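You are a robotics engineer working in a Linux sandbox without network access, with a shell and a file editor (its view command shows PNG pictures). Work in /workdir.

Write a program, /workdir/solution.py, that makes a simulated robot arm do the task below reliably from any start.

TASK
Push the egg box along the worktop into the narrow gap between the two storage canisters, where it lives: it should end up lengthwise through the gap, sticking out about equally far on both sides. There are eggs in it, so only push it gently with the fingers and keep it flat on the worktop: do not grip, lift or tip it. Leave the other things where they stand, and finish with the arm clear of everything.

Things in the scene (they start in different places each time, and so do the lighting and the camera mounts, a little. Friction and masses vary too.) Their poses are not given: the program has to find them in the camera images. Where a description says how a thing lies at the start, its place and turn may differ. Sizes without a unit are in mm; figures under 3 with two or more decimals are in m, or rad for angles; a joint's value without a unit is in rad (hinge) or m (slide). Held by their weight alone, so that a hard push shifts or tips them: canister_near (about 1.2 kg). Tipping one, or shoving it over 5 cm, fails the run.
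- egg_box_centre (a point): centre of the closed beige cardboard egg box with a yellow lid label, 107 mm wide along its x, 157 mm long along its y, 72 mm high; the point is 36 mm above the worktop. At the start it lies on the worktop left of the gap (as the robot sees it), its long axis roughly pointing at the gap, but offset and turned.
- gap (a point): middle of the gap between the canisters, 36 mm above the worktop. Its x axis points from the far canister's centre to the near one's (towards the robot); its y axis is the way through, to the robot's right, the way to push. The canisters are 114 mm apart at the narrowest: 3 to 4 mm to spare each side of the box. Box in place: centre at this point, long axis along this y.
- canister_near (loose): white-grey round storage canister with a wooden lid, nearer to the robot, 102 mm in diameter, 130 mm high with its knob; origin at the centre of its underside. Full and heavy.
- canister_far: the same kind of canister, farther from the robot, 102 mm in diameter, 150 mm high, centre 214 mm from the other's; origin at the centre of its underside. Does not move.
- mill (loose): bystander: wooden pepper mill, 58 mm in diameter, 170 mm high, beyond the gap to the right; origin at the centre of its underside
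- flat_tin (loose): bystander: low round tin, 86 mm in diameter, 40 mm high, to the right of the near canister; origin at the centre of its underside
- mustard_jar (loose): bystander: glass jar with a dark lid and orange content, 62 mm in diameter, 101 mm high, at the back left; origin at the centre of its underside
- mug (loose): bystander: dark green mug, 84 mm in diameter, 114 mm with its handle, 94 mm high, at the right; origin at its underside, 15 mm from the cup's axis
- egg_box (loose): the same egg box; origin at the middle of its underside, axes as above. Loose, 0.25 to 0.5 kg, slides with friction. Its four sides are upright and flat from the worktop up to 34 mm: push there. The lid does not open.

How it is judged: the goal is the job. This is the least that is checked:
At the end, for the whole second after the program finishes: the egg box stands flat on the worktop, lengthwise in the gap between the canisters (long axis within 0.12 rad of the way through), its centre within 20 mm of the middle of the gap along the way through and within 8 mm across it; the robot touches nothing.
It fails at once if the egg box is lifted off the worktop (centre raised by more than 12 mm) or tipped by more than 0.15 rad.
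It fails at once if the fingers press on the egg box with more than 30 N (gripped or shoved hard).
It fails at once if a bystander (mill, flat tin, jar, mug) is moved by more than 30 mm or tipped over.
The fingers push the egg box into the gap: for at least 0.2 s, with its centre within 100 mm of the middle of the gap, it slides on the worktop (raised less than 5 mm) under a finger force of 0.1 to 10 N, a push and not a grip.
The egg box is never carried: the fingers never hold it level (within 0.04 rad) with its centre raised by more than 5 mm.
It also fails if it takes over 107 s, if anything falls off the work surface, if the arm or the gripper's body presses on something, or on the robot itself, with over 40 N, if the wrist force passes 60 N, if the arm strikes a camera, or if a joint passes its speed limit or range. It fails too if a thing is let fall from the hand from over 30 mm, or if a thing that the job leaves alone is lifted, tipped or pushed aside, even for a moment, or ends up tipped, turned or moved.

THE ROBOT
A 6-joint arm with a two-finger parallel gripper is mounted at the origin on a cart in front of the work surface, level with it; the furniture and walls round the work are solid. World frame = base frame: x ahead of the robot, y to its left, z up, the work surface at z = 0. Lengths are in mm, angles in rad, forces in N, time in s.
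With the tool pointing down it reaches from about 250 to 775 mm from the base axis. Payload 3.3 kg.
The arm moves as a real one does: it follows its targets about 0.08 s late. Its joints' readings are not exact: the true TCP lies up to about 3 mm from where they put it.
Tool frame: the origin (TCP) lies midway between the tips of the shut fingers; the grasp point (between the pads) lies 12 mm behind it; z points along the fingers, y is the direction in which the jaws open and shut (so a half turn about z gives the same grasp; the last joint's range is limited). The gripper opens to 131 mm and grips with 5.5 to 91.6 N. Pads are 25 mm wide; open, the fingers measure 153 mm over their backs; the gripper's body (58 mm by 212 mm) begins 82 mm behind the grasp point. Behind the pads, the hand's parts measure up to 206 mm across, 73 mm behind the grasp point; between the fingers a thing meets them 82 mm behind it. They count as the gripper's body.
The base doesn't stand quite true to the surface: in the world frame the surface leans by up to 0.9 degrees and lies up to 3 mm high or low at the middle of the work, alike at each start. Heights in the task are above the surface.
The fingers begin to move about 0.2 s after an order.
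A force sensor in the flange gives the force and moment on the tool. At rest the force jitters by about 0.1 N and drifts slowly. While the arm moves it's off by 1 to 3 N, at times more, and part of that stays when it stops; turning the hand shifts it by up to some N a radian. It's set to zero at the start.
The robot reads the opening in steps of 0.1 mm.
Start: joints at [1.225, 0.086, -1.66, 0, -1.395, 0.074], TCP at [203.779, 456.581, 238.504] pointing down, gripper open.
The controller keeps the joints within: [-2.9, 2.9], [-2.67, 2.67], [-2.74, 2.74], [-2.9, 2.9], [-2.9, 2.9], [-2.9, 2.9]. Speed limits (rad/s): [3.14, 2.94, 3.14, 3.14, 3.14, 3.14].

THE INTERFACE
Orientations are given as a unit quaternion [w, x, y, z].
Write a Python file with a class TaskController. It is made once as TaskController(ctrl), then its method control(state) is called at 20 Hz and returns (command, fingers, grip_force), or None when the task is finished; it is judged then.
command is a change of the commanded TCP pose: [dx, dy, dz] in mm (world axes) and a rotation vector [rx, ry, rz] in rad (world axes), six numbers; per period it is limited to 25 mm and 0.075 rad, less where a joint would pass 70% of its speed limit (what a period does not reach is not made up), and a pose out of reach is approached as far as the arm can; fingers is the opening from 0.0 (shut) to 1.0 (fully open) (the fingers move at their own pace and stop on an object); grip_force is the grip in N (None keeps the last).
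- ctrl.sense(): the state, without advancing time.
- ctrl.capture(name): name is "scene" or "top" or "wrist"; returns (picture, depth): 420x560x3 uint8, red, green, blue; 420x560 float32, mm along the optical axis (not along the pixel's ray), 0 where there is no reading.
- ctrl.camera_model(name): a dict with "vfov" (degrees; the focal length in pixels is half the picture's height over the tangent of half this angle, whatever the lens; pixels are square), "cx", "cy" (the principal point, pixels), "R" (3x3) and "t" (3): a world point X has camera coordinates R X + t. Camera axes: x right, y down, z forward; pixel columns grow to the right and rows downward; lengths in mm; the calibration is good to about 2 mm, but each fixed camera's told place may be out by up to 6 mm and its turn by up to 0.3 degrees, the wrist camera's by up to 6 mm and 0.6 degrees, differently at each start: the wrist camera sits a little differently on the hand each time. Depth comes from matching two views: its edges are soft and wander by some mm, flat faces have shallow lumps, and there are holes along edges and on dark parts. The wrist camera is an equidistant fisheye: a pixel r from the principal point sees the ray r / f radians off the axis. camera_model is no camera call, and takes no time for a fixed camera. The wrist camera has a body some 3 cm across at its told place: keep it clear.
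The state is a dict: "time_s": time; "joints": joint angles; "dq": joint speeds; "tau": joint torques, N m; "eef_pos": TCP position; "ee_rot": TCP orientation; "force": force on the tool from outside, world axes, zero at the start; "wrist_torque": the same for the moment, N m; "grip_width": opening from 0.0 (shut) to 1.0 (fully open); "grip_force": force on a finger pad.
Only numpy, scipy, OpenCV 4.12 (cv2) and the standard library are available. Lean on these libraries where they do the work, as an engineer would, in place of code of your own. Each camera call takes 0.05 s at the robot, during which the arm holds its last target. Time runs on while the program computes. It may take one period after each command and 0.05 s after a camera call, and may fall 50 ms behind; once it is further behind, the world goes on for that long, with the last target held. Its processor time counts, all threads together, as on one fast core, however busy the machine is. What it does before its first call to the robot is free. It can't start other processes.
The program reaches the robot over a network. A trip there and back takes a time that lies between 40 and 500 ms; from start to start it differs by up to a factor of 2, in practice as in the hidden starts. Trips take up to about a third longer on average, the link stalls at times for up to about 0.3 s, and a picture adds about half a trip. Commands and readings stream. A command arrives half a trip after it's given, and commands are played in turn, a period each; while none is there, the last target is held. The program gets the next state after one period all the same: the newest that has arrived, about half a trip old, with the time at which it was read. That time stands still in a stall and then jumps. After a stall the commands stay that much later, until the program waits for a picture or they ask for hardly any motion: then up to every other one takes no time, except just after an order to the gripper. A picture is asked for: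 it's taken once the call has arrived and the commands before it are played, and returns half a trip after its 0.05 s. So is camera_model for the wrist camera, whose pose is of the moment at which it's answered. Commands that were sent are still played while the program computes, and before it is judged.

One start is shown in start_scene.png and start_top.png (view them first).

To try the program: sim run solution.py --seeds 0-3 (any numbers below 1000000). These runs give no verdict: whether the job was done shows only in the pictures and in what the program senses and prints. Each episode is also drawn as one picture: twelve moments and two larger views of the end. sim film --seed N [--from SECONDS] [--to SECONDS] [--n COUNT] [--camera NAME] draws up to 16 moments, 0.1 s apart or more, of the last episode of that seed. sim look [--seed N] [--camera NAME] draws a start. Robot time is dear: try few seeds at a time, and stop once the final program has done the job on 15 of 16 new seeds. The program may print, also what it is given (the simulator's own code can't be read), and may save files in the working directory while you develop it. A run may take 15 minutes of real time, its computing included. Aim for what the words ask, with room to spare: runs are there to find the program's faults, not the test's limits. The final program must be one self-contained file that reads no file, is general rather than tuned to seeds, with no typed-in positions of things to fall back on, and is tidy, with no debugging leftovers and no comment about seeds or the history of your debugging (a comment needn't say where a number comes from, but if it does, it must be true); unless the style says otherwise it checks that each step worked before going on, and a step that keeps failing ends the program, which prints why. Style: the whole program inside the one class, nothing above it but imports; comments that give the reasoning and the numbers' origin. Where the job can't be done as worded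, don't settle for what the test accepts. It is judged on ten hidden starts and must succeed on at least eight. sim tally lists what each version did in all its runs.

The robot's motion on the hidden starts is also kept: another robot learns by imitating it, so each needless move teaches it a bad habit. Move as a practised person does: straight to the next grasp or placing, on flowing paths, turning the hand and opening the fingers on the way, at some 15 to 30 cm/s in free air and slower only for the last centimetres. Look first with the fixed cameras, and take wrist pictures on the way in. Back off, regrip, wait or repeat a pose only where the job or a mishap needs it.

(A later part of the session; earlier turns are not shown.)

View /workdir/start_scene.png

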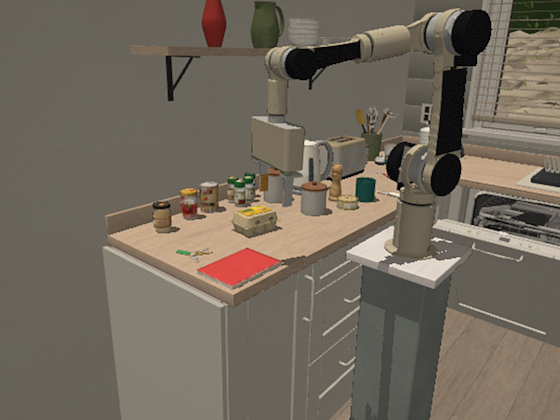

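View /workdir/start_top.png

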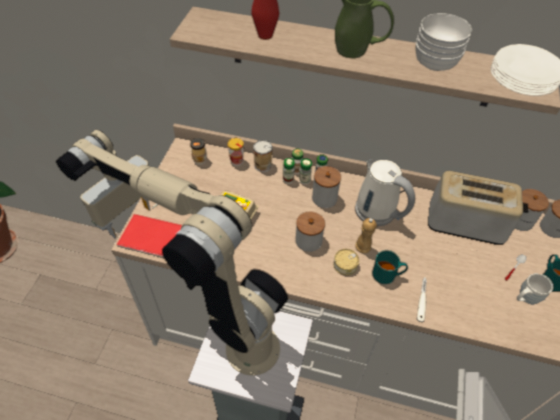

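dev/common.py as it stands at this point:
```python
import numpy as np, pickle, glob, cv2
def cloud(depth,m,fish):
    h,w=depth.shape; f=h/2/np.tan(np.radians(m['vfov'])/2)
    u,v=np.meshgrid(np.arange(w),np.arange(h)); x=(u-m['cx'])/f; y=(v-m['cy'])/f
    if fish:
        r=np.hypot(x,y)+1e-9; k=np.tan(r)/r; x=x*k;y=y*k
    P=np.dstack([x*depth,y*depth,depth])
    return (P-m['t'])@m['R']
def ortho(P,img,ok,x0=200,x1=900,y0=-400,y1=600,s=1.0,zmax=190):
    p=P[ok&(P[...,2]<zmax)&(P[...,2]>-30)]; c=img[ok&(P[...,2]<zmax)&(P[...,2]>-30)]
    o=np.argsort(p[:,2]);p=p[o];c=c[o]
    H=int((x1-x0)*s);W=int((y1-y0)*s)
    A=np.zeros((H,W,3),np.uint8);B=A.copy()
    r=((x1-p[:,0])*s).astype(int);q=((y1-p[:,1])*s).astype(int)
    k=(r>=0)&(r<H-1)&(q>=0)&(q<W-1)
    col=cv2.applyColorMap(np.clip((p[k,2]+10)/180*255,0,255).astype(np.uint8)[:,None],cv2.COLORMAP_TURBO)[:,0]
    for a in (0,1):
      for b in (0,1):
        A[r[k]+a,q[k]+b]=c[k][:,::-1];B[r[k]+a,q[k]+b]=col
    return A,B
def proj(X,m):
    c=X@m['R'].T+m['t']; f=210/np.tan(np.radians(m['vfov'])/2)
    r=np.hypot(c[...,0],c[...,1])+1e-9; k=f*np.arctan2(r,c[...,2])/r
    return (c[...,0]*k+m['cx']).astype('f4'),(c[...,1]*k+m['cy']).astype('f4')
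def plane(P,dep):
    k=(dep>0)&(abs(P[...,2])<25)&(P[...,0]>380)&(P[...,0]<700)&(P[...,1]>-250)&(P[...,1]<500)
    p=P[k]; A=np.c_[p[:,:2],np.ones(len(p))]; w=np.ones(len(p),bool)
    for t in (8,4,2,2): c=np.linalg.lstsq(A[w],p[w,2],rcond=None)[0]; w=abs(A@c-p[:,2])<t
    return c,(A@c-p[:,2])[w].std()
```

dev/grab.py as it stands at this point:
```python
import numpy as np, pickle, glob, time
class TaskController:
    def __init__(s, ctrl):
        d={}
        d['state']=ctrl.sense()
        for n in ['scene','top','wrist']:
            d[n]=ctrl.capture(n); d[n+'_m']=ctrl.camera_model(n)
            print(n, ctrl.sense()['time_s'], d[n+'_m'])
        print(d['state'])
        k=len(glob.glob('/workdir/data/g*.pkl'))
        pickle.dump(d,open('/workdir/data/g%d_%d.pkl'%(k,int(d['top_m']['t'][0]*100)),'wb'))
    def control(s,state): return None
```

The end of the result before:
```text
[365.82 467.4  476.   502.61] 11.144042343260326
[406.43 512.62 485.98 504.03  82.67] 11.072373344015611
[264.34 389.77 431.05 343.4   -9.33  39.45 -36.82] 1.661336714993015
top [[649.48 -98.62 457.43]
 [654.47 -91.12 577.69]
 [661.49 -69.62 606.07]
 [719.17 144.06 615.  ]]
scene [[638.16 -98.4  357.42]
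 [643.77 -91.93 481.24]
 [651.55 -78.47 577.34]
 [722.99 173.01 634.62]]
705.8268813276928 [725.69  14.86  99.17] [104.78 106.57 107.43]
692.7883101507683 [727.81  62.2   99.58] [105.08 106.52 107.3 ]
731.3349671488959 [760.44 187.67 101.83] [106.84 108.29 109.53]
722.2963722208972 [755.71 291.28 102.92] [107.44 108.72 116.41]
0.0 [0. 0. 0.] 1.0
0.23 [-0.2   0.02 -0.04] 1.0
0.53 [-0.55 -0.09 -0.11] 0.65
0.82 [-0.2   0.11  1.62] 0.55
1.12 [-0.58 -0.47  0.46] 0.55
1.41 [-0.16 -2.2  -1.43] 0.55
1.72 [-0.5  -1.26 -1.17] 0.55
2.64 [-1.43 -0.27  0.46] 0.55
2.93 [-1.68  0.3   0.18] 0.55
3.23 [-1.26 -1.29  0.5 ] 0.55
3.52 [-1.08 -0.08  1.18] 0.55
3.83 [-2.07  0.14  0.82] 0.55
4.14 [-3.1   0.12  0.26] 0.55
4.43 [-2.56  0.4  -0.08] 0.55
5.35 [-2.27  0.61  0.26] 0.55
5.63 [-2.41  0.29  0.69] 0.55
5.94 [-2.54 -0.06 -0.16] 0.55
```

```bash
cd /workdir/dev; cat > v7.py <<'E'
from common import *
import itertools
from scipy.spatial.transform import Rotation as Ro
np.set_printoptions(precision=2,suppress=True)
log,pics=pickle.load(open('../data/ex1.pkl','rb'))
Q=np.array([l[0]['joints'] for l in log]);X=np.array([l[0]['eef_pos'] for l in log]);RR=Ro.from_quat([l[0]['ee_rot'] for l in log],scalar_first=True)
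best=[]
for sg in itertools.product([1,-1],repeat=5):
    sg=(1,)+sg;R=Ro.identity(len(Q));Rs=[]
    for i,ax in enumerate('zyyzyz'): R=R*Ro.from_euler(ax,(sg[i]*Q[:,i])[:,None]);Rs.append(R.as_matrix())
    e=R.inv()*RR; best.append(((e*e[0].inv()).magnitude().max(),sg,Rs))
e,sg,Rs=min(best,key=lambda b:b[0]);print(e,sg)
cols=[Rs[0][:,:,2],Rs[1][:,:,2],Rs[2][:,:,2],Rs[5][:,:,2],Rs[0][:,:,1],Rs[3][:,:,1],Rs[0][:,:,0],Rs[2][:,:,0]]
for n in (4,5,6,8):
  A=np.stack(cols[:n],-1).reshape(-1,n);s=np.linalg.lstsq(A,X.ravel(),rcond=None)[0];print(s,(A@s-X.ravel()).std())
E
python v7.py
```

```text
8.731260692786148e-16 (1, 1, -1, 1, -1, 1)
[365.82 467.4  476.   502.61] 11.144042343260349
[276.66 397.58 472.09 343.14 -36.86] 2.757200011476489
[278.99 391.76 472.2  348.3   13.48 -50.44] 1.7583522467713057e-13
[278.99 391.76 472.2  348.3   13.48 -50.44  -0.     0.  ] 4.810202431052085e-13
```

```bash
cd /workdir; cat > solution.py <<'E'
import itertools
from types import SimpleNamespace

import cv2
import numpy as np
from scipy.optimize import least_squares
from scipy.spatial.transform import Rotation


class TaskController:
    """Pushes the egg box into the gap between the two canisters.

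    The two fingers, held apart, push on one face of the box. As long as the
    force needed passes between them and friction keeps them from slipping,
    the box follows the hand as if fixed to it, so it can be steered. It is
    steered in from its rear face; if it lies too far off for that, a push on
    a long side first brings it in front of the gap. Just before it enters, a
    wrist picture showing both box and canisters takes out the last error.

    Units are mm, rad, s and N. A flat pose is (x, y, heading). The gap's
    heading is the way through, so in the gap's frame the goal is (0, 0, 0).
    A hand pose is (x, y, z, yaw, lean about world x, lean about world y).
    """

    class Failure(Exception):
        """A step that cannot be made to work; its text says why."""

    PERIOD = 0.05

    # The things. From the task text, but for the label (centred on the box),
    # the wall radius and the lid heights, measured in wrist pictures.
    BOX_HALF = np.array([78.5, 53.5])
    BOX_HEIGHT = 72.0
    LABEL_HALF = np.array([55.0, 32.0])
    LABEL_HEIGHT = 72.6
    CANISTERS = np.array([[0.0, 107.0], [0.0, -107.0]])  # far, near; gap frame
    WALL_RADIUS = 50.0
    LID_HEIGHTS = (133.0, 113.0)
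    KNOB_HEIGHTS = (150.0, 130.0)
    JAR_HEIGHT = 101.0

    # The hand, from the task text.
    MAX_OPENING = 131.0
    FINGER_HALF_WIDTH = 12.5

    # Fingertips low enough for the upright 34 mm of the box, and high enough
    # for the hand's body, 94 mm further up, to pass over the jars at the back.
    CONTACT_HEIGHT = 26.0
    # Ways to set the hand on a face, best first: (backward lean, opening,
    # shift towards the rear of the box). Leaning back lets the camera see
    # further ahead and keeps the body away from the canisters, but lowers its
    # back edge. A wide opening steers best, a narrow one needs less room.
    REAR_STANCES = ((0.22, 72.0, 0.0), (0.06, 72.0, 0.0), (0.0, 50.0, 0.0))
    SIDE_STANCES = ((0.06, 110.0, 0.0), (0.0, 80.0, 0.0), (0.0, 80.0, 22.0))
    REAR, NEAR_SIDE, FAR_SIDE = 0.0, np.pi / 2, -np.pi / 2  # push direction, box frame
    FINGER_FRICTION = 0.5
    STRAIN_LIMIT = 0.9
    STANDOFFS = (18.0, 10.0)        # room between fingers and box on the way down
    HOVER_HEIGHTS = (105.0, 135.0, 175.0)
    # Box centre at the last look: its nose is 33 mm short of the narrowest
    # point, has 16 mm to spare each side, and the canisters are in view.
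    LAST_LOOK = -112.0

    FREE_SPEED, PUSH_SPEED, GAP_SPEED, TOUCH_SPEED = 260.0, 110.0, 65.0, 40.0
    FREE_TURN, PUSH_TURN = 1.35, 0.6  # rad/s; the interface allows 1.5
    # Sliding takes at most about 3 N, and the sensor errs by as much again.
    BLOCKED_FORCE = 9.0
    MAX_PUSHES = 5

    MAP_CELL = 3.0
    MAP_REACH = 900.0               # the height map covers x 0..900, y -900..900

    def __init__(self, ctrl):
        self.ctrl = ctrl
        self.state = ctrl.sense()
        self.pose = self.sensed_pose()   # the pose commanded so far
        self.opening = self.MAX_OPENING
        self.box = self.gap = None       # flat poses in the world
        self.table = None                # z of the worktop
        self.clutter = self.obstacles = None  # height maps without, with canisters

        # The wrist camera's place on the hand is asked for only once, since
        # each call costs a trip over the network.
        self.wrist = ctrl.camera_model("wrist")
        self.wrist_rays = self.rays(self.wrist, fisheye=True)
        to_tool = self.sensed_rotation().T
        self.eye_rotation = to_tool @ self.wrist["R"].T
        self.eye_position = to_tool @ (-self.wrist["R"].T @ self.wrist["t"] - self.state["eef_pos"])
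        self.steps = self.run()

    def control(self, state):
        self.state = state
        return next(self.steps, None)

    # ------------------------------------------------------------ the job

    def run(self):
        try:
            self.look_from_afar()
            yield from self.follow(self.rounded([self.pose, self.overview_pose()]))
            self.look(first=True)
            for _ in range(self.MAX_PUSHES):
                if self.in_place():
                    break
                yield from self.carry_out(*self.plan())
                self.look()
            x, y, turn = self.relative(self.gap, self.box)
            where = f"{x:+.1f} mm along, {y:+.1f} mm across, turned {turn:+.3f} rad"
            if not self.in_place():
                raise self.Failure(f"the box is not in place after {self.MAX_PUSHES} pushes: {where}")
            print(f"The box is in the gap: {where}.")
        except self.Failure as failure:
            print(f"Stopped: {failure}.")
            if self.pose[2] < self.HOVER_HEIGHTS[0] - 10:
                raised = self.pose.copy()
                raised[2] = self.HOVER_HEIGHTS[1]
                yield from self.follow(self.rounded([self.pose, raised]))

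    def in_place(self):
        """Half the task's tolerances, which leaves room for measuring errors."""
        return bool(np.all(np.abs(self.relative(self.gap, self.box)) < (10.0, 4.0, 0.06)))

    def overview_pose(self):
        """A pose on the way in from which box, gap and jars are all in view.

        At yaw 0 the wide side of the picture runs along the worktop. The hand
        leans so as to look outwards and towards the gap.
        """
        x = 0.3 * self.box[0] + 0.7 * self.gap[0] - 115.0
        y = min(self.box[1], self.gap[1] + 380.0)
        return np.array([x, y, 280.0, 0.0, -0.12, -0.22])

    def carry_out(self, push, following):
        """Comes down behind the box, pushes it and rises to the next look."""
        lead_in = self.way_down(push)
        self.opening = push.opening
        if push.face == self.REAR:
            yield from self.steer_in(push, lead_in)
        else:
            yield from self.slide(push, push.path, lead_in)
        yield from self.follow(self.way_up(push, following))

    def steer_in(self, push, lead_in):
        """The rear push, planned afresh at each look on the way."""
        while True:
            start = push.path[0, 0]
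            to_go = self.LAST_LOOK - start
            if to_go < 10.0:
                yield from self.slide(push, push.path, lead_in)
                return
            # A long, tight curve is checked half way, while there is still
            # room to make up for a slip.
            stop = start + to_go / 2 if to_go > 110.0 and push.strain > 0.5 else self.LAST_LOOK
            if not (yield from self.slide(push, push.path[push.path[:, 0] <= stop], lead_in)):
                return
            self.look()
            lead_in = None
            if not self.replan(push):
                print("The box has slipped off its course; taking a new stance.")
                return

    def slide(self, push, path, lead_in):
        """Moves the box along a path in the gap frame; False if it is blocked."""
        hand = self.hand_poses(push, path)
        travel = self.distances(hand[:, :2])
        speed = np.interp(path[:, 0], (self.LAST_LOOK - 30, self.LAST_LOOK), (self.PUSH_SPEED, self.GAP_SPEED))
        if lead_in is None:
            # Still touching: what the hand is out by fades over the first 15 mm.
            hand += np.clip(1 - travel / 15.0, 0, 1)[:, None] * (self.pose - hand[0])
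            lead_in = hand[:0]
        else:
            speed = np.minimum(speed, self.TOUCH_SPEED + 3.0 * np.maximum(travel - 4.0, 0))
        to_touch = np.linalg.norm(lead_in[:, :3] - hand[0, :3], axis=1)
        lead_speed = np.minimum(self.TOUCH_SPEED + 4.0 * np.maximum(to_touch - 5.0, 0), self.FREE_SPEED)
        turn = np.r_[np.full(len(lead_in), self.FREE_TURN), np.full(len(hand), self.PUSH_TURN)]
        arrived = yield from self.follow(np.vstack([lead_in, hand]), np.r_[lead_speed, speed], turn, guarded=True)
        self.box = self.compose(self.gap, path[np.argmin(np.linalg.norm(hand[:, :2] - self.pose[:2], axis=1))])
        if not arrived:
            print("The fingers met too much resistance; backing off to look.")
        return arrived

    # --------------------------------------------------------------- planning

    def plan(self):
        """The next push, and the rear push expected to follow it, if any."""
        box = self.relative(self.gap, self.box)
        if box[0] > 0:
            raise self.Failure(f"the box lies {box[0]:.0f} mm past the middle of the gap")
        direct = self.plan_rear(box)
        if direct and direct.strain <= self.STRAIN_LIMIT:
            return direct, None
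        for side in self.side_pushes(box):
            rear = self.plan_rear(side.path[-1])
            if rear and rear.strain <= 0.75 * self.STRAIN_LIMIT:
                return side, rear
        # The limit is cautious, and the looks on the way will catch a slip.
        if direct and direct.strain <= 1.6 * self.STRAIN_LIMIT:
            return direct, None
        raise self.Failure("there is no room to push the box into the gap from where it lies")

    def plan_rear(self, box):
        """The easiest rear push from this pose for which the hand has room."""
        for lean, opening, _ in self.REAR_STANCES:
            push = SimpleNamespace(face=self.REAR, lean=lean, opening=opening, shift=0.0, slack=0.0)
            if not self.find_curve(push, box):
                return None
            if self.has_room(push):
                return push
        return None

    def replan(self, push):
        """Updates a rear push under way from the box's measured seat on the fingers."""
        seat = self.relative(self.box, self.pose[[0, 1, 3]])
        push.shift = seat[1]
        push.slack = -seat[0] - self.BOX_HALF[0] - self.FINGER_HALF_WIDTH * np.cos(push.lean)
        seated = abs(push.shift) + push.opening / 2 < self.BOX_HALF[1] and abs(seat[2]) < 0.25
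        return (seated and self.find_curve(push, self.relative(self.gap, self.box))
                and push.strain <= 1.6 * self.STRAIN_LIMIT)

    def find_curve(self, push, box):
        """Sets push.path and push.strain to the easiest curve into the gap.

        A pushed box moves like a rear-steered cart: a point some way ahead of
        its centre (the axle) keeps to its heading. The curves tried differ in
        that axle, in how far the heading swings out on the way, and in where
        they join the gap's centre line.
        """
        ends = [end for end in (-115.0, -100.0, -85.0, -65.0, -35.0) if end > box[0] + 20] or [0.0]
        grid = np.meshgrid(ends, (0.0, 30.0, 55.0, 80.0, 110.0), np.linspace(-1, 1, 15), indexing="ij")
        end, axle, trim = (values.reshape(-1, 1) for values in grid)

        def curves(rows, t):
            length = end[rows] - box[0]
            # With small angles this swing alone would bring the axle on line.
            swing = -1.5 * ((box[1] + axle[rows] * box[2]) / length + box[2] / 2)
            swing = np.clip(np.arctan(swing) + trim[rows] * (0.03 + 0.7 * np.abs(swing)), -0.9, 0.9)
            heading = box[2] * (1 - t) + swing * 4 * t * (1 - t)
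            steps = np.tan((heading[:, 1:] + heading[:, :-1]) / 2) * np.diff(t) * length
            y = np.pad(np.cumsum(steps, axis=1), ((0, 0), (1, 0))) - axle[rows] * (heading - box[2]) + box[1]
            y -= t * y[:, -1:]       # the rest is made up by an even sideways drift
            return np.stack([box[0] + t * length, y, heading], axis=-1)

        paths = curves(slice(None), np.linspace(0, 1, 13))
        strain = self.strain(push, paths)
        # Where it is narrow the box must be nearly as clear as it would be on
        # the centre line; it need be no clearer than it is to begin with.
        spare = self.canister_clearance(paths)
        needed = np.minimum(self.canister_clearance(paths * (1, 0, 0)) - 1.0, np.minimum(12.0, spare[:, :1]))
        cost = strain + 0.3 * np.maximum(needed - spare, 0).max(axis=1) + 0.001 * (end[:, 0] - ends[0])
        cost[(spare[:, 1:] < np.minimum(1.0, spare[:, :1] - 0.3)).any(axis=1) | ~self.box_is_clear(paths)] = np.inf
        best = np.argmin(cost)
        if not np.isfinite(cost[best]):
            return False
        curve = curves([best], np.linspace(0, 1, max(int(end[best, 0] - box[0]), 2)))[0]
        straight = np.linspace(curve[-1], (0, 0, 0), int(-end[best, 0]) + 1)[1:]
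        push.path, push.strain = np.vstack([curve, straight]), cost[best]
        return True

    def side_pushes(self, box):
        """Workable pushes on a long side, those that end best lined up first."""
        goals = np.array(list(itertools.product(
            box[0] + np.arange(-40, 41, 10), (0, -15, 15, -30, 30, -50, 50), (0, -0.1, 0.1, -0.2, 0.2))))
        goals = goals[np.abs(goals[:, 1] - box[1]) > 12.0]
        paths = np.linspace(box, goals, 9, axis=1)
        paths = paths[(self.canister_clearance(paths)[:, 1:].min(axis=1) > 12.0) & self.box_is_clear(paths)]
        options = []
        for face, (rank, (lean, opening, shift)) in itertools.product(
                (self.NEAR_SIDE, self.FAR_SIDE), enumerate(self.SIDE_STANCES)):
            stance = dict(face=face, lean=lean, opening=opening, shift=shift * np.sign(face), slack=0.0)
            chosen = paths[(paths[:, -1, 1] - box[1]) * face > 0]
            for path, strain in zip(chosen, self.strain(SimpleNamespace(**stance), chosen)):
                if strain <= self.STRAIN_LIMIT:
                    x, y, turn = path[-1]
                    # The less run-up is left, the more being out of line matters.
                    misfit = (abs(y + 60 * turn) + 60 * abs(turn) + 5) / max(self.LAST_LOOK - x, 10.0)
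                    options.append((strain + 4 * misfit + 0.2 * rank, path, strain, stance))
        for _, path, strain, stance in sorted(options, key=lambda option: option[0])[:150]:
            push = SimpleNamespace(path=np.linspace(path[0], path[-1], 80), strain=strain, **stance)
            if self.has_room(push):
                yield push

    def strain(self, push, paths):
        """How near each path comes to making the box slip on the fingers (1: it does).

        Table friction opposes the sliding at each point that bears the box,
        which gives the force needed and the spot on the face through which it
        must act. That spot has to lie between the fingers, and the force
        within their friction cone. How the weight is borne is not known, so
        both the corners and points standing for an even spread are tried.
        """
        step = np.diff(paths, axis=-2)
        direction = (paths[..., 1:, 2] + paths[..., :-1, 2]) / 2 + push.face
        ahead, left = np.moveaxis(self.turned(step[..., :2], -direction), -1, 0)[..., None]
        turn = step[..., 2:]
        depth, width = self.BOX_HALF if push.face == self.REAR else self.BOX_HALF[::-1]
        worst = 0.0
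        for spread in (1.0, 1 / np.sqrt(3)):
            x, y = spread * depth * np.array([1, 1, -1, -1]), spread * width * np.array([1, -1, 1, -1])
            vx, vy = ahead - turn * y, left + turn * x
            speed = np.hypot(vx, vy) + 1e-9
            fx, fy = np.maximum((vx / speed).sum(-1), 1e-6), (vy / speed).sum(-1)
            spot = -(((x * vy - y * vx) / speed).sum(-1) + depth * fy) / fx
            worst = np.maximum(worst, np.maximum(np.abs(fy / fx) / self.FINGER_FRICTION,
                                                 np.abs(spot - push.shift) / (push.opening / 2 + 4.0)))
        return worst.max(axis=-1)

    def canister_clearance(self, boxes):
        """Distance from the box, posed in the gap frame, to the nearer canister wall."""
        centres = self.turned(self.CANISTERS - boxes[..., None, :2], -boxes[..., None, 2])
        outside = np.maximum(np.abs(centres) - self.BOX_HALF, 0)
        return np.linalg.norm(outside, axis=-1).min(axis=-1) - self.WALL_RADIUS

    def box_is_clear(self, paths):
        """Whether the box's corners and flanks miss the other things along each path."""
        outline = np.array(list(itertools.product((-1, -0.33, 0.33, 1), (-1, 1)))) * self.BOX_HALF
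        boxes = self.compose(self.gap, paths[:, 1:])[..., None, :]
        points = boxes[..., :2] + self.turned(outline, boxes[..., 2])
        return self.height_at(self.clutter, points).max(axis=(1, 2)) < 10.0

    def has_room(self, push):
        """Whether the hand fits all along a push; sets the standoff it comes down at."""
        hand = self.hand_poses(push, push.path[np.linspace(0, len(push.path) - 1, 25).astype(int)])
        if not self.hand_is_clear(hand, push.opening):
            return False
        for push.standoff in self.STANDOFFS:
            if self.hand_is_clear(self.backed_off(push, push.path[0])[None], push.opening):
                return True
        return False

    def hand_is_clear(self, poses, opening, with_box=False):
        """Whether the hand's underside stays 6 mm above the height map, and in reach."""
        inner = opening / 2
        # Half-width, span either side and distance behind the TCP of the
        # fingertips, the finger carriers and the body.
        parts = ((self.FINGER_HALF_WIDTH, inner, inner + 11, 0.0), (24.0, inner, inner + 38, 85.0),
                 (29.0, 0.0, 106.0, 94.0))
        points = np.array([(x, side * y, -z) for half, near, far, z in parts for x in (-half, 0, half)
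                           for y in np.linspace(near, far, int((far - near) / 15) + 2) for side in (-1, 1)])
        world = poses[:, None, :3] + points @ self.rotation(poses).as_matrix().transpose(0, 2, 1)
        floor = self.height_at(self.obstacles, world[..., :2])
        if with_box:
            floor = np.where(self.on_box(world[..., :2], 3.0), np.maximum(floor, self.BOX_HEIGHT), floor)
        # Low down, the arm is at full stretch some 850 mm out.
        in_reach = np.hypot(poses[:, 0], poses[:, 1]).max() < 810.0
        return in_reach and bool(np.all(world[..., 2] - self.table > floor + 6.0))

    # ------------------------------------------------------------ hand paths

    def hand_poses(self, push, path):
        """Hand poses that keep the fingertips' leading edges on the box's face."""
        boxes = self.compose(self.gap, path)
        direction = boxes[:, 2] + push.face
        depth = self.BOX_HALF[0 if push.face == self.REAR else 1]
        behind = depth + self.FINGER_HALF_WIDTH * np.cos(push.lean) + push.slack
        place = boxes[:, :2] + self.turned(np.array([-behind, push.shift]), direction)
        z = np.full(len(boxes), self.table + self.CONTACT_HEIGHT - self.FINGER_HALF_WIDTH * np.sin(push.lean))
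        # The far side is pushed with the fingers' other edges, which spares
        # the wrist a half turn.
        yaw = boxes[:, 2] + abs(push.face)
        return np.column_stack([place, z, yaw, push.lean * np.sin(direction), -push.lean * np.cos(direction)])

    def backed_off(self, push, box):
        """The pushing pose for a box pose in the gap frame, drawn back by the standoff."""
        pose = self.hand_poses(push, box[None])[0]
        pose[:2] -= self.turned(np.array([push.standoff, 0.0]), self.gap[2] + box[2] + push.face)
        return pose

    def at_height(self, pose, height):
        return np.r_[pose[:2], self.table + height, pose[3:]]

    def way_down(self, push):
        """From the present pose over the box, down behind it and up to its face."""
        behind = self.backed_off(push, push.path[0])
        touch = self.hand_poses(push, push.path[:1])[0]
        for height in self.HOVER_HEIGHTS:
            above = self.at_height(behind, height)
            corners = [self.pose, above, behind, touch]
            if self.pose[2] > above[2] + 100 and above[0] > 620:
                # The shelf overhangs the worktop from x = 640, 590 mm up, and
                # the wrist is 400 mm above the fingertips: come down early.
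                corners.insert(1, self.pose + (above - self.pose) * (0.55, 0.55, 0.75, 0.55, 0.55, 0.55))
            elif np.linalg.norm(above[:3] - self.pose[:3]) < 25 and abs(above[3] - self.pose[3]) < 0.15:
                # Already above the spot: the small correction is made on the way.
                corners[1] = self.at_height(behind, height - 25)
            path = self.rounded(corners)
            if self.hand_is_clear(path[::8], push.opening, with_box=True):
                return path[:-1]
        raise self.Failure("there is no clear way down to the box")

    def way_up(self, push, following):
        """Off the box's face and up; on to above the next push if one is planned."""
        clear = self.pose.copy()
        clear[:2] -= self.turned(np.array([push.standoff, 0.0]), self.box[2] + push.face)
        for height in self.HOVER_HEIGHTS:
            corners = [self.pose, clear, self.at_height(clear, height)]
            if following:
                corners.append(self.at_height(self.backed_off(following, following.path[0]), height))
            elif push.face == self.REAR:
                corners[-1] = self.at_height(clear, height + 30)
            path = self.rounded(corners)
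            if not following or self.hand_is_clear(path[20::8], push.opening, with_box=True):
                break
        if following:
            self.opening = following.opening
        return path

    def rounded(self, corners, radius=45.0):
        """Closely spaced poses along a polyline whose corners are rounded off."""
        corners = np.array(corners)
        lengths = np.diff(self.distances(corners))
        t = np.linspace(0, 1, 15)[:, None]
        pieces = [corners[:1]]
        for i in range(1, len(corners) - 1):
            # A corner may use all of the first or last leg, else half a leg.
            before = min(radius / lengths[i - 1], 1.0 if i == 1 else 0.5)
            after = min(radius / lengths[i], 1.0 if i == len(corners) - 2 else 0.5)
            pieces.append(corners[i] + (1 - t) ** 2 * before * (corners[i - 1] - corners[i])
                          + t ** 2 * after * (corners[i + 1] - corners[i]))
        path = np.vstack(pieces + [corners[-1:]])
        along = self.distances(path)
        return self.sample(path, along, np.linspace(0, along[-1], int(along[-1]) + 2))

    def follow(self, path, speed=FREE_SPEED, turn=FREE_TURN, guarded=False):
        """Yields the commands for a path, from rest to rest; False if a force stopped it."""
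        along = self.distances(path)
        step = np.diff(path, axis=0)
        speed, turn = (np.broadcast_to(limit, len(path))[1:] for limit in (speed, turn))
        times = np.r_[0, np.cumsum(np.maximum(np.linalg.norm(step[:, :3], axis=1) / speed,
                                              np.linalg.norm(step[:, 3:], axis=1) / turn))]
        # Averaging the progress over 0.35 s eases every change of speed.
        window = np.hanning(9)[1:-1]
        ticks = np.arange(1 - len(window), np.ceil(times[-1] / self.PERIOD) + len(window)) * self.PERIOD
        progress = np.convolve(np.interp(ticks, times, along), window / window.sum(), "valid")
        rest = self.state["force"]
        for pose in self.sample(path, along, progress[1:]):
            if self.state["eef_pos"][2] > self.BOX_HEIGHT + 20:
                rest = self.state["force"]   # the sensor's zero shifts as the hand turns
            if guarded and np.linalg.norm(self.state["force"] - rest) > self.BLOCKED_FORCE:
                return False
            rotation = (self.rotation(pose) * self.rotation(self.pose).inv()).as_rotvec()
            command = np.r_[pose[:3] - self.pose[:3], rotation]
            self.pose = pose
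            yield command, self.opening / self.MAX_OPENING, None
        return True

    # ----------------------------------------------------------------- seeing

    def look_from_afar(self):
        """Finds label and lids in the fixed cameras, well enough to aim the wrist camera."""
        labels, lids = [], []
        for name in ("top", "scene"):
            picture, depth = self.ctrl.capture(name)
            model = self.ctrl.camera_model(name)
            points = (self.rays(model, fisheye=False) * depth[..., None] - model["t"]) @ model["R"]
            near = (depth > 0) & (points[..., 0] > 250) & (np.hypot(points[..., 0], points[..., 1]) < 800)
            points[..., 2] -= np.median(points[near & (np.abs(points[..., 2]) < 30), 2])
            area = (depth / self.focal_length(model)) ** 2
            hsv = cv2.cvtColor(picture, cv2.COLOR_RGB2HSV)
            wood = cv2.inRange(hsv, (4, 90, 30), (16, 255, 255)) > 0
            labels += self.blobs(self.yellow(hsv) & near, points, area, 45, 88)
            lids += self.blobs(wood & near & (points[..., 2] > 70), points, area, 90, 150)
        if not labels:
            raise self.Failure("the fixed cameras do not show the egg box")
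        pairs = [(min(far[0], near[0]), far[1], near[1]) for far, near in itertools.permutations(lids, 2)
                 if far[1][0] - near[1][0] > 140 and abs(np.linalg.norm(far[1] - near[1]) - 214) < 40]
        if not pairs:
            raise self.Failure("the fixed cameras do not show the two canisters")
        _, far, near = max(pairs, key=lambda pair: pair[0])
        self.gap = np.r_[(far + near) / 2, np.arctan2(*(far - near)[::-1]) - np.pi / 2]
        self.box = np.r_[max(labels, key=lambda label: label[0])[1], self.gap[2]]

    @staticmethod
    def blobs(mask, points, area, low, high):
        """(area, place) of each patch of the mask whose height lies within the limits."""
        count, index, stats, _ = cv2.connectedComponentsWithStats(mask.astype(np.uint8))
        index, points, area = index[mask], points[mask], area[mask]
        found = [(area[index == i].sum(), np.median(points[index == i], axis=0))
                 for i in range(1, count) if stats[i, cv2.CC_STAT_AREA] >= 15]
        return [(size, place[:2]) for size, place in found if low < place[2] < high]

    @staticmethod
    def yellow(hsv):
        """The label's colour; hue and saturation change little in shadow."""
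        return cv2.inRange(hsv, (19, 155, 25), (36, 255, 255)) > 0

    def look(self, first=False):
        """Takes a wrist picture and updates the poses of box and gap from it."""
        picture, depth = self.ctrl.capture("wrist")
        self.state = self.ctrl.sense()
        sensed = self.sensed_pose()
        if np.linalg.norm(sensed[:3] - self.pose[:3]) > 4.0 or abs(sensed[3] - self.pose[3]) > 0.02:
            self.pose = sensed       # the controller cut a command short
        if first:
            self.calibrate_eye(depth)
        to_world = self.sensed_rotation()
        eye = self.state["eef_pos"] + to_world @ self.eye_position
        rays = self.wrist_rays @ (to_world @ self.eye_rotation).T.astype(np.float32)
        points = rays * depth[..., None] + eye.astype(np.float32)
        # Depth is smeared across edges, so pixels near a jump are dropped.
        kernel = np.ones((3, 3), np.uint8)
        sound = (cv2.erode(depth, kernel) > 0) & (cv2.morphologyEx(depth, cv2.MORPH_GRADIENT, kernel) < 0.03 * depth)
        plane = self.fit_worktop(points[::5, ::5][sound[::5, ::5]])
        points[..., 2] -= points[..., :2] @ plane[:2] + plane[2]

        self.find_box(picture, points, sound, eye, rays, plane, first)
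        solid = points[sound & (points[..., 2] > 8) & (points[..., 2] < 200)]
        solid = solid[~(self.on_box(solid[:, :2], 10.0) & (solid[:, 2] < self.BOX_HEIGHT + 10))]
        self.find_gap(solid, eye, first)
        if first:
            # The camera's height and the nominal z = 0 are both a few mm out.
            self.table = (plane[:2] @ self.box[:2] + plane[2]) / 2
            self.map_obstacles(solid)

    def calibrate_eye(self, depth):
        """Corrects the camera's told place (up to 6 mm out) by where it sees the fingers."""
        close = (depth > 0) & (depth < 200)
        x, y, z = ((self.wrist_rays[close] * depth[close, None]) @ self.eye_rotation.T + self.eye_position).T
        inner = self.state["grip_width"] * self.MAX_OPENING / 2
        finger = (z > -45) & (z < -12) & (np.abs(x) < 25) & (np.abs(np.abs(y) - inner) < 15)
        if finger.sum() < 100:
            return
        edge = np.percentile(x[finger], 80)
        pads = [finger & (x < edge - 4) & (x > edge - 15) & (y * side > 0) for side in (-1, 1)]
        self.eye_position[0] -= np.clip(edge - self.FINGER_HALF_WIDTH, -8, 8)
        if min(pad.sum() for pad in pads) > 15:
            self.eye_position[1] -= np.clip(np.mean([np.median(y[pad]) for pad in pads]), -8, 8)

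    def fit_worktop(self, points):
        """(a, b, c) of the worktop's plane z = a x + b y + c."""
        terms = np.column_stack([points[:, :2], np.ones(len(points))])
        plane = np.zeros(3)
        for limit in (15.0, 6.0, 3.0, 2.0):
            level = np.abs(terms @ plane - points[:, 2]) < limit
            if level.sum() < 100:
                raise self.Failure("the wrist camera does not show the worktop")
            plane = np.linalg.lstsq(terms[level], points[level, 2], rcond=None)[0]
        return plane

    def find_box(self, picture, points, sound, eye, rays, plane, first):
        """Fits the label's rectangle to its outline in the colour picture."""
        off_lid = (sound & (np.abs(points[..., 2] - self.LABEL_HEIGHT) > 15)).astype(np.uint8)
        mask = self.yellow(cv2.cvtColor(picture, cv2.COLOR_RGB2HSV)) & (off_lid == 0)
        contours, _ = cv2.findContours(mask.astype(np.uint8), cv2.RETR_EXTERNAL, cv2.CHAIN_APPROX_NONE)
        normal = np.r_[-plane[:2], 1.0]
        outlines = []
        for contour in contours:
            if cv2.contourArea(contour) < 400:
                continue
            u, v = contour[:, 0].T
            # The outline is cast onto the lid's plane, which is sharper than depth.
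            reach = (plane[2] + self.LABEL_HEIGHT - normal @ eye) / (rays[v, u] @ normal)
            outline = eye[:2] + rays[v, u, :2] * reach[:, None]
            if np.linalg.norm(outline.mean(axis=0) - self.box[:2]) < 90:
                framed = (u > 0) & (v > 0) & (u < mask.shape[1] - 1) & (v < mask.shape[0] - 1)
                outlines.append((cv2.contourArea(outline.astype(np.float32)), outline, framed))
        if not outlines:
            raise self.Failure("the wrist camera does not show the egg box")
        _, outline, framed = max(outlines, key=lambda item: item[0])
        outline = outline[framed]

        box = self.box
        if first:
            centre, size, angle = cv2.minAreaRect(outline.astype(np.float32))
            heading = np.radians(angle + (90 if size[0] < size[1] else 0))
            box = np.r_[centre, self.gap[2] + (heading - self.gap[2] + np.pi / 2) % np.pi - np.pi / 2]

        def misses(pose):
            return (np.abs(self.turned(outline - pose[:2], -pose[2])) - self.LABEL_HALF).max(axis=1)

        for scale in (5.0, 1.0):
            box = least_squares(misses, box, loss="cauchy", f_scale=scale, x_scale=(1, 1, 0.02), max_nfev=20).x
        if np.mean(np.abs(misses(box)) < 2.5) < 0.5:
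            raise self.Failure("the yellow patch in the wrist picture does not match the box's label")
        self.box = box

    def find_gap(self, solid, eye, first):
        """Fits both canister walls; what the picture does not show keeps its old value."""
        walls = solid[(solid[:, 2] > 12) & (solid[:, 2] < 95), :2]
        gap = self.gap
        for band in (25.0, 10.0, 4.0) if first else (9.0, 4.0):
            points, owner = [], []
            for centre, offset in zip(gap[:2] + self.turned(self.CANISTERS, gap[2]), self.CANISTERS):
                ring = walls[np.abs(np.linalg.norm(walls - centre, axis=1) - self.WALL_RADIUS) < band]
                # Only the part that faces the camera is free of edge smear.
                towards = (eye[:2] - centre) / np.linalg.norm(eye[:2] - centre)
                ring = ring[(ring - centre) @ towards > 0.5 * self.WALL_RADIUS]
                if len(ring) >= 40:
                    points.append(ring[::1 + len(ring) // 400])
                    owner.append(np.tile(offset, (len(points[-1]), 1)))
            if len(points) < 2:
                if first:
                    raise self.Failure("the wrist camera does not show both canisters")
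                if not points:
                    return
            points, owner = np.vstack(points), np.vstack(owner)

            def misses(pose):
                radii = np.linalg.norm(points - pose[:2] - self.turned(owner, pose[2]), axis=1)
                return radii - self.WALL_RADIUS

            def with_prior(pose):
                miss = misses(pose)
                soft = miss / np.sqrt(1 + np.abs(miss) / (band / 4))
                return np.r_[soft, (pose - self.gap) * ((0, 0, 0) if first else (0.5, 0.5, 500))]

            gap = least_squares(with_prior, gap, x_scale=(1, 1, 0.01), max_nfev=15).x
        self.gap = gap

    def map_obstacles(self, solid):
        """Height maps of what stands on the worktop, grown by 6 mm."""
        centres = self.gap[:2] + self.turned(self.CANISTERS, self.gap[2])
        solid = solid[np.linalg.norm(solid[:, None, :2] - centres, axis=2).min(axis=1) > self.WALL_RADIUS + 8]
        cells = int(self.MAP_REACH / self.MAP_CELL)
        heights = np.zeros((cells, 2 * cells), np.float32)
        np.maximum.at(heights, self.map_cells(solid[:, :2]), solid[:, 2])
        # A dark lid gives no depth, so nothing tall counts as lower than the jar.
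        heights[(heights > 70) & (heights < self.JAR_HEIGHT)] = self.JAR_HEIGHT
        margin = cv2.getStructuringElement(cv2.MORPH_ELLIPSE, (5, 5))
        self.clutter = cv2.dilate(heights, margin)
        for centre, lid, knob in zip(centres, self.LID_HEIGHTS, self.KNOB_HEIGHTS):
            row, column = self.map_cells(centre)
            for radius, height in ((self.WALL_RADIUS + 1, lid), (15.0, knob)):
                cv2.circle(heights, (int(column), int(row)), round(radius / self.MAP_CELL), height, -1)
        self.obstacles = cv2.dilate(heights, margin)

    def map_cells(self, points):
        last = int(self.MAP_REACH / self.MAP_CELL) - 1
        cells = ((points + (0, self.MAP_REACH)) / self.MAP_CELL).astype(int)
        return np.clip(cells[..., 0], 0, last), np.clip(cells[..., 1], 0, 2 * last + 1)

    def height_at(self, heights, points):
        return heights[self.map_cells(points)]

    def on_box(self, points, margin):
        return np.all(np.abs(self.turned(points - self.box[:2], -self.box[2])) < self.BOX_HALF + margin, axis=-1)

    @staticmethod
    def focal_length(model):
        return 210.0 / np.tan(np.radians(model["vfov"]) / 2)   # half of the 420 rows

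    def rays(self, model, fisheye):
        """Each pixel's ray in the camera's frame, scaled to unit depth."""
        u, v = np.meshgrid(np.arange(560) - model["cx"], np.arange(420) - model["cy"])
        flat = np.dstack([u, v]) / self.focal_length(model)
        if fisheye:
            angle = np.linalg.norm(flat, axis=2, keepdims=True) + 1e-9
            flat *= np.tan(angle) / angle
        return np.dstack([flat, np.ones(u.shape)]).astype(np.float32)

    # --------------------------------------------------------------- geometry

    @staticmethod
    def turned(vectors, angle):
        cos, sin = np.cos(angle), np.sin(angle)
        x, y = vectors[..., 0], vectors[..., 1]
        return np.stack([cos * x - sin * y, sin * x + cos * y], axis=-1)

    def compose(self, frame, poses):
        """Flat poses given in a frame, expressed in the world."""
        return np.concatenate([frame[:2] + self.turned(poses, frame[2]), frame[2] + poses[..., 2:]], axis=-1)

    def relative(self, frame, pose):
        """A flat pose in the world, expressed in a frame."""
        return np.r_[self.turned(pose[:2] - frame[:2], -frame[2]), pose[2] - frame[2]]

    @staticmethod
    def distances(path):
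        """Distance along a path; a turn counts as the arc it sweeps at 100 mm."""
        weights = np.array([1, 1, 1, 100, 100, 100])[:path.shape[1]]
        return np.r_[0, np.cumsum(np.linalg.norm(np.diff(path, axis=0) * weights, axis=1) + 1e-9)]

    @staticmethod
    def sample(path, along, at):
        return np.column_stack([np.interp(at, along, column) for column in path.T])

    @staticmethod
    def rotation(poses):
        """Tool orientation: pointing down, turned by the yaw, then leaned."""
        zero = np.zeros_like(poses[..., :1])
        half = poses[..., 3:4] / 2
        down = Rotation.from_quat(np.concatenate([np.cos(half), np.sin(half), zero, zero], axis=-1))
        return Rotation.from_rotvec(np.concatenate([poses[..., 4:], zero], axis=-1)) * down

    def sensed_rotation(self):
        return Rotation.from_quat(np.roll(self.state["ee_rot"], -1)).as_matrix()

    def sensed_pose(self):
        tool = self.sensed_rotation()
        lean = Rotation.align_vectors([tool[:, 2]], [(0, 0, -1)])[0]
        x_axis = lean.inv().apply(tool[:, 0])
        return np.r_[self.state["eef_pos"], np.arctan2(x_axis[1], x_axis[0]), lean.as_rotvec()[:2]]
E
cat > dev/wrap.py <<'E'

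import pickle, time
np.set_printoptions(precision=3,suppress=True,linewidth=160)
class Spy:
    def __init__(s,c): s.c=c; s.pics=[]; s.models={}
    def sense(s): return s.c.sense()
    def camera_model(s,n): s.models[n]=s.c.camera_model(n); return s.models[n]
    def capture(s,n):
        r=s.c.capture(n); s.pics.append([n,r,s.c.sense()]); return r
class TaskController(Base):
#OVERRIDES
    def __init__(s,c):
        s.log=[]; s.notes=[]; super().__init__(Spy(c)); s.s0=s.state
    def control(s,st):
        try: r=super().control(st)
        except Exception:
            import traceback; print(traceback.format_exc()); r=None
        s.log.append((st,s.pose.copy()))
        if r is None:
            name='%d'%abs(s.ctrl.models['top']['t'][0]*1000)
            low=[l[0]['force'] for l in s.log if l[0]['eef_pos'][2]<40]
            print('file',name,'force span low',np.ptp(low,axis=0) if low else None)
            pickle.dump(dict(log=s.log,pics=s.ctrl.pics,models=s.ctrl.models,s0=s.s0,notes=s.notes),open('/workdir/data/r%s.pkl'%name,'wb'))
        return r
    def look(s,first=False):
        b,g,e,p=s.box.copy(),s.gap.copy(),s.eye_position.copy(),s.pose.copy(); t=time.process_time()
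        s.notes.append((b,g,p))
        super().look(first)
        print('t %.1f look z=%.0f box/gap'%(s.state['time_s'],p[2]),s.relative(s.gap,s.box),'dbox',s.relative(b,s.box),'dgap',s.relative(g,s.gap),'lag %.1f'%np.linalg.norm(s.sensed_pose()[:3]-p[:3]),'cpu %.2f'%(time.process_time()-t))
        if first: print('   gap',s.gap,'eye',s.eye_position-e,'table %.1f'%s.table)
        elif p[2]<45: print('   seat',s.relative(s.box,s.pose[[0,1,3]]))
    def plan(s):
        t=time.process_time(); r=super().plan()
        for p in r:
            if p: print('   plan face %.1f lean %.2f open %d shift %d standoff %d strain %.2f'%(p.face,p.lean,p.opening,p.shift,p.standoff,p.strain),'to',p.path[-1],'cpu %.2f'%(time.process_time()-t))
        return r
    def replan(s,p):
        r=super().replan(p); print('   replan',r,'%.2f'%p.strain); return r
E
cat > dev/mk.sh <<'E'
#!/bin/bash
cd /workdir
( sed 's/^class TaskController:/class Base:/' solution.py; sed "s/^#OVERRIDES/    ${1:-pass}/" dev/wrap.py ) > dev/dbg.py
E
chmod +x dev/mk.sh; dev/mk.sh; sim run dev/dbg.py --seeds 0
```

```text
seed 0: ran (11.7 s, 0.42 s of it while the program computed)
  peaks (forces smoothed over 0.04 s; joint_speed as a share of its limit): {'wrist_N': 2.55, 'joint_speed': 0.46}
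  printed:
    t 2.7 look z=280 box/gap [-281.387  -46.243    0.154] dbox [-32.986 -20.208   0.141] dgap [-4.245 -5.798 -0.013] lag 1.0 cpu 0.18
       gap [525.501 -99.931  -1.674] eye [ 4.002 -1.293  0.   ] table 2.3
       plan face 0.0 lean 0.22 open 72 shift 0 standoff 18 strain 0.29 to [0. 0. 0.] cpu 0.01
    t 7.1 look z=26 box/gap [-114.141  -10.588    0.115] dbox [0.437 0.202 0.006] dgap [ 2.277  2.634 -0.003] lag 0.6 cpu 0.12
       seat [-91.135   0.324  -0.006]
       replan True 0.79
    t 10.3 look z=137 box/gap [-0.66  -0.561 -0.001] dbox [-1.96  0.31 -0.  ] dgap [-1.301  0.872  0.001] lag 1.2 cpu 0.14
    The box is in the gap: -0.7 mm along, -0.6 mm across, turned -0.001 rad.
    file 52981 force span low [2.821 4.317 3.857]
seed 0 drawn, picture: /workdir/pics/film_8_0.png
1 run
```

View /workdir/pics/film_8_0.png

```bash
cd /workdir; sim run dev/dbg.py --seeds 1-3
```

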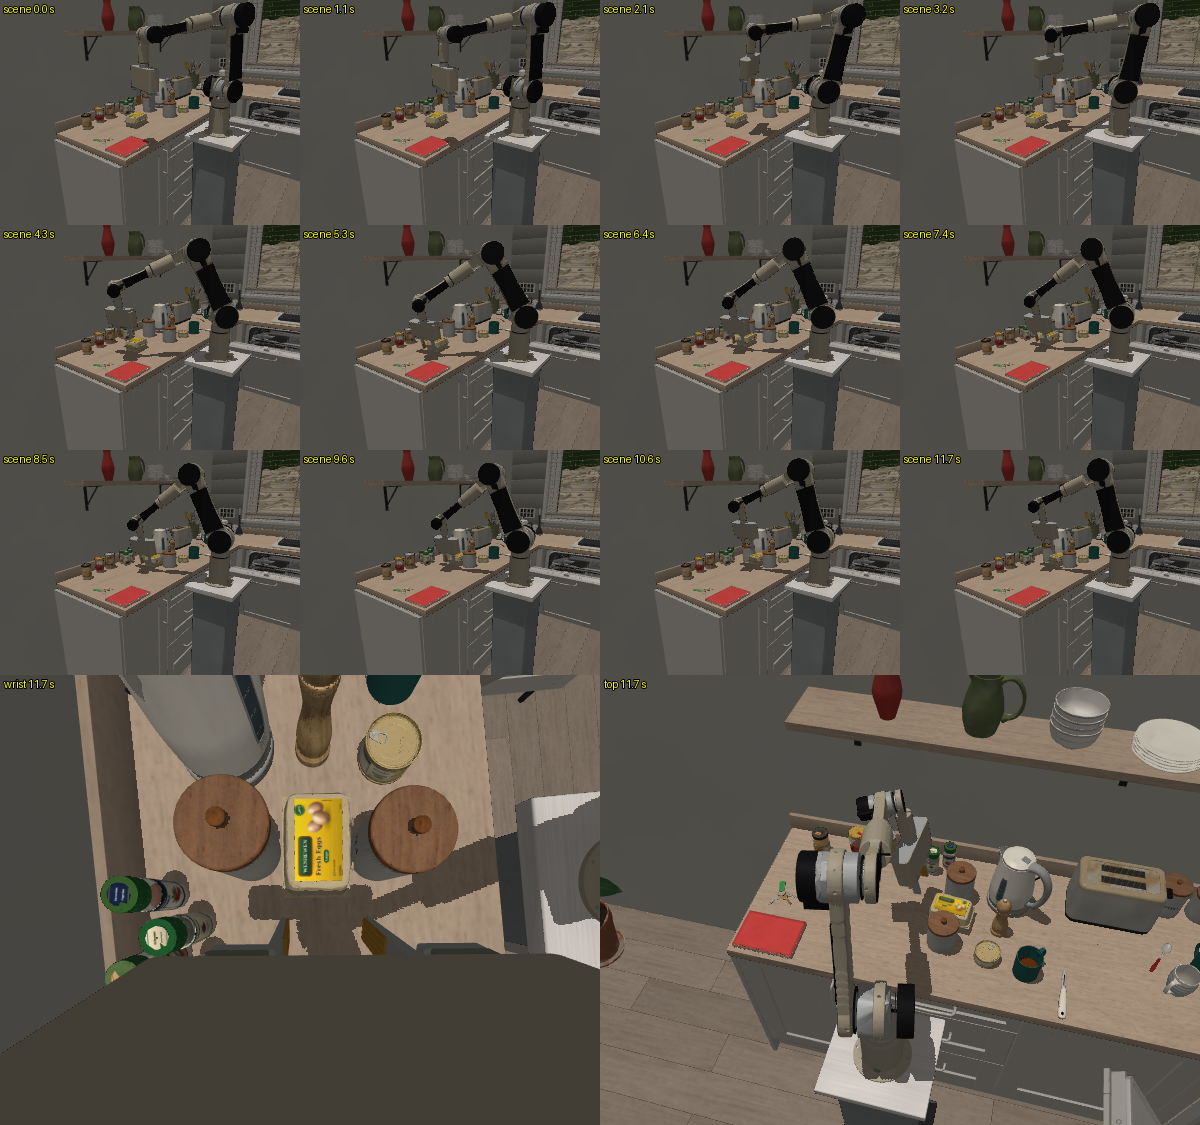

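```text
seed 1: ran (15.32 s, 0.36 s of it while the program computed)
  peaks (forces smoothed over 0.04 s; joint_speed as a share of its limit): {'wrist_N': 3.27, 'joint_speed': 0.54}
  printed:
    t 2.7 look z=280 box/gap [-179.94   106.346   -0.009] dbox [11.873  1.633 -0.092] dgap [-0.485 -0.262 -0.083] lag 1.1 cpu 0.48
       gap [514.403 120.025  -1.471] eye [3.795 4.399 0.   ] table -0.8
       plan face -1.6 lean 0.06 open 110 shift 0 standoff 18 strain 0.02 to [-179.94    0.      0.  ] cpu 0.06
       plan face 0.0 lean 0.22 open 72 shift 0 standoff 18 strain 0.00 to [0. 0. 0.] cpu 0.06
    t 8.4 look z=104 box/gap [-181.593   -0.346    0.007] dbox [ 0.984 -0.879 -0.003] dgap [ 2.631 -2.386 -0.01 ] lag 1.5 cpu 0.05
       plan face 0.0 lean 0.22 open 72 shift 0 standoff 18 strain 0.01 to [0. 0. 0.] cpu 0.01
    t 10.7 look z=22 box/gap [-110.142   -0.356   -0.005] dbox [1.144 1.539 0.002] dgap [-0.718  2.634  0.007] lag 0.7 cpu 0.13
       seat [-91.846  -1.339  -0.002]
       replan True 0.04
    t 13.9 look z=134 box/gap [-0.586 -0.349  0.002] dbox [-1.561 -1.24   0.003] dgap [-0.974 -0.891  0.001] lag 1.1 cpu 0.07
    The box is in the gap: -0.6 mm along, -0.3 mm across, turned +0.002 rad.
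    file 47217 force span low [5.622 9.429 5.913]
seed 2: ran (12.58 s, 0.38 s of it while the program computed)
  peaks (forces smoothed over 0.04 s; joint_speed as a share of its limit): {'wrist_N': 2.69, 'joint_speed': 0.38}
  printed:
    t 2.7 look z=280 box/gap [-329.21    60.772   -0.223] dbox [ 4.48   5.083 -0.224] dgap [ 4.94   1.162 -0.001] lag 1.5 cpu 0.59
       gap [512.831 -34.559  -1.676] eye [ 5.867 -0.584  0.   ] table -1.4
       plan face 0.0 lean 0.00 open 50 shift 0 standoff 18 strain 0.25 to [0. 0. 0.] cpu 0.03
    t 8.0 look z=25 box/gap [-108.704    2.059   -0.091] dbox [ 1.309 -3.975 -0.006] dgap [-2.508 -0.048  0.007] lag 0.5 cpu 0.07
       seat [-92.332   3.387   0.006]
       replan True 1.05
    t 11.1 look z=134 box/gap [-0.041 -2.911 -0.007] dbox [ 0.024 -2.51  -0.007] dgap [0.065 0.401 0.   ] lag 1.3 cpu 0.27
    The box is in the gap: -0.0 mm along, -2.9 mm across, turned -0.007 rad.
    file 46235 force span low [2.699 3.418 5.013]
seed 3: ran (4.85 s, 0.39 s of it while the program computed)
  peaks (forces smoothed over 0.04 s; joint_speed as a share of its limit): {'wrist_N': 2.1, 'joint_speed': 0.17}
  printed:
    t 3.3 look z=280 box/gap [-265.926 -128.501   -0.343] dbox [-26.502   0.333  -0.357] dgap [-2.758  2.201 -0.015] lag 1.3 cpu 1.37
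       gap [ 588.517 -126.212   -1.554] eye [0.92  0.222 0.   ] table 1.5
       plan face 1.6 lean 0.06 open 110 shift 0 standoff 18 strain 0.34 to [-245.926    0.       0.   ] cpu 0.04
       plan face 0.0 lean 0.06 open 72 shift 0 standoff 18 strain 0.00 to [0. 0. 0.] cpu 0.04
    Stopped: there is no clear way down to the box.
    file 56902 force span low None
seed 1 drawn, picture: /workdir/pics/film_11_1.png
seed 2 drawn, picture: /workdir/pics/film_11_2.png
seed 3 drawn, picture: /workdir/pics/film_11_3.png
3 run
```

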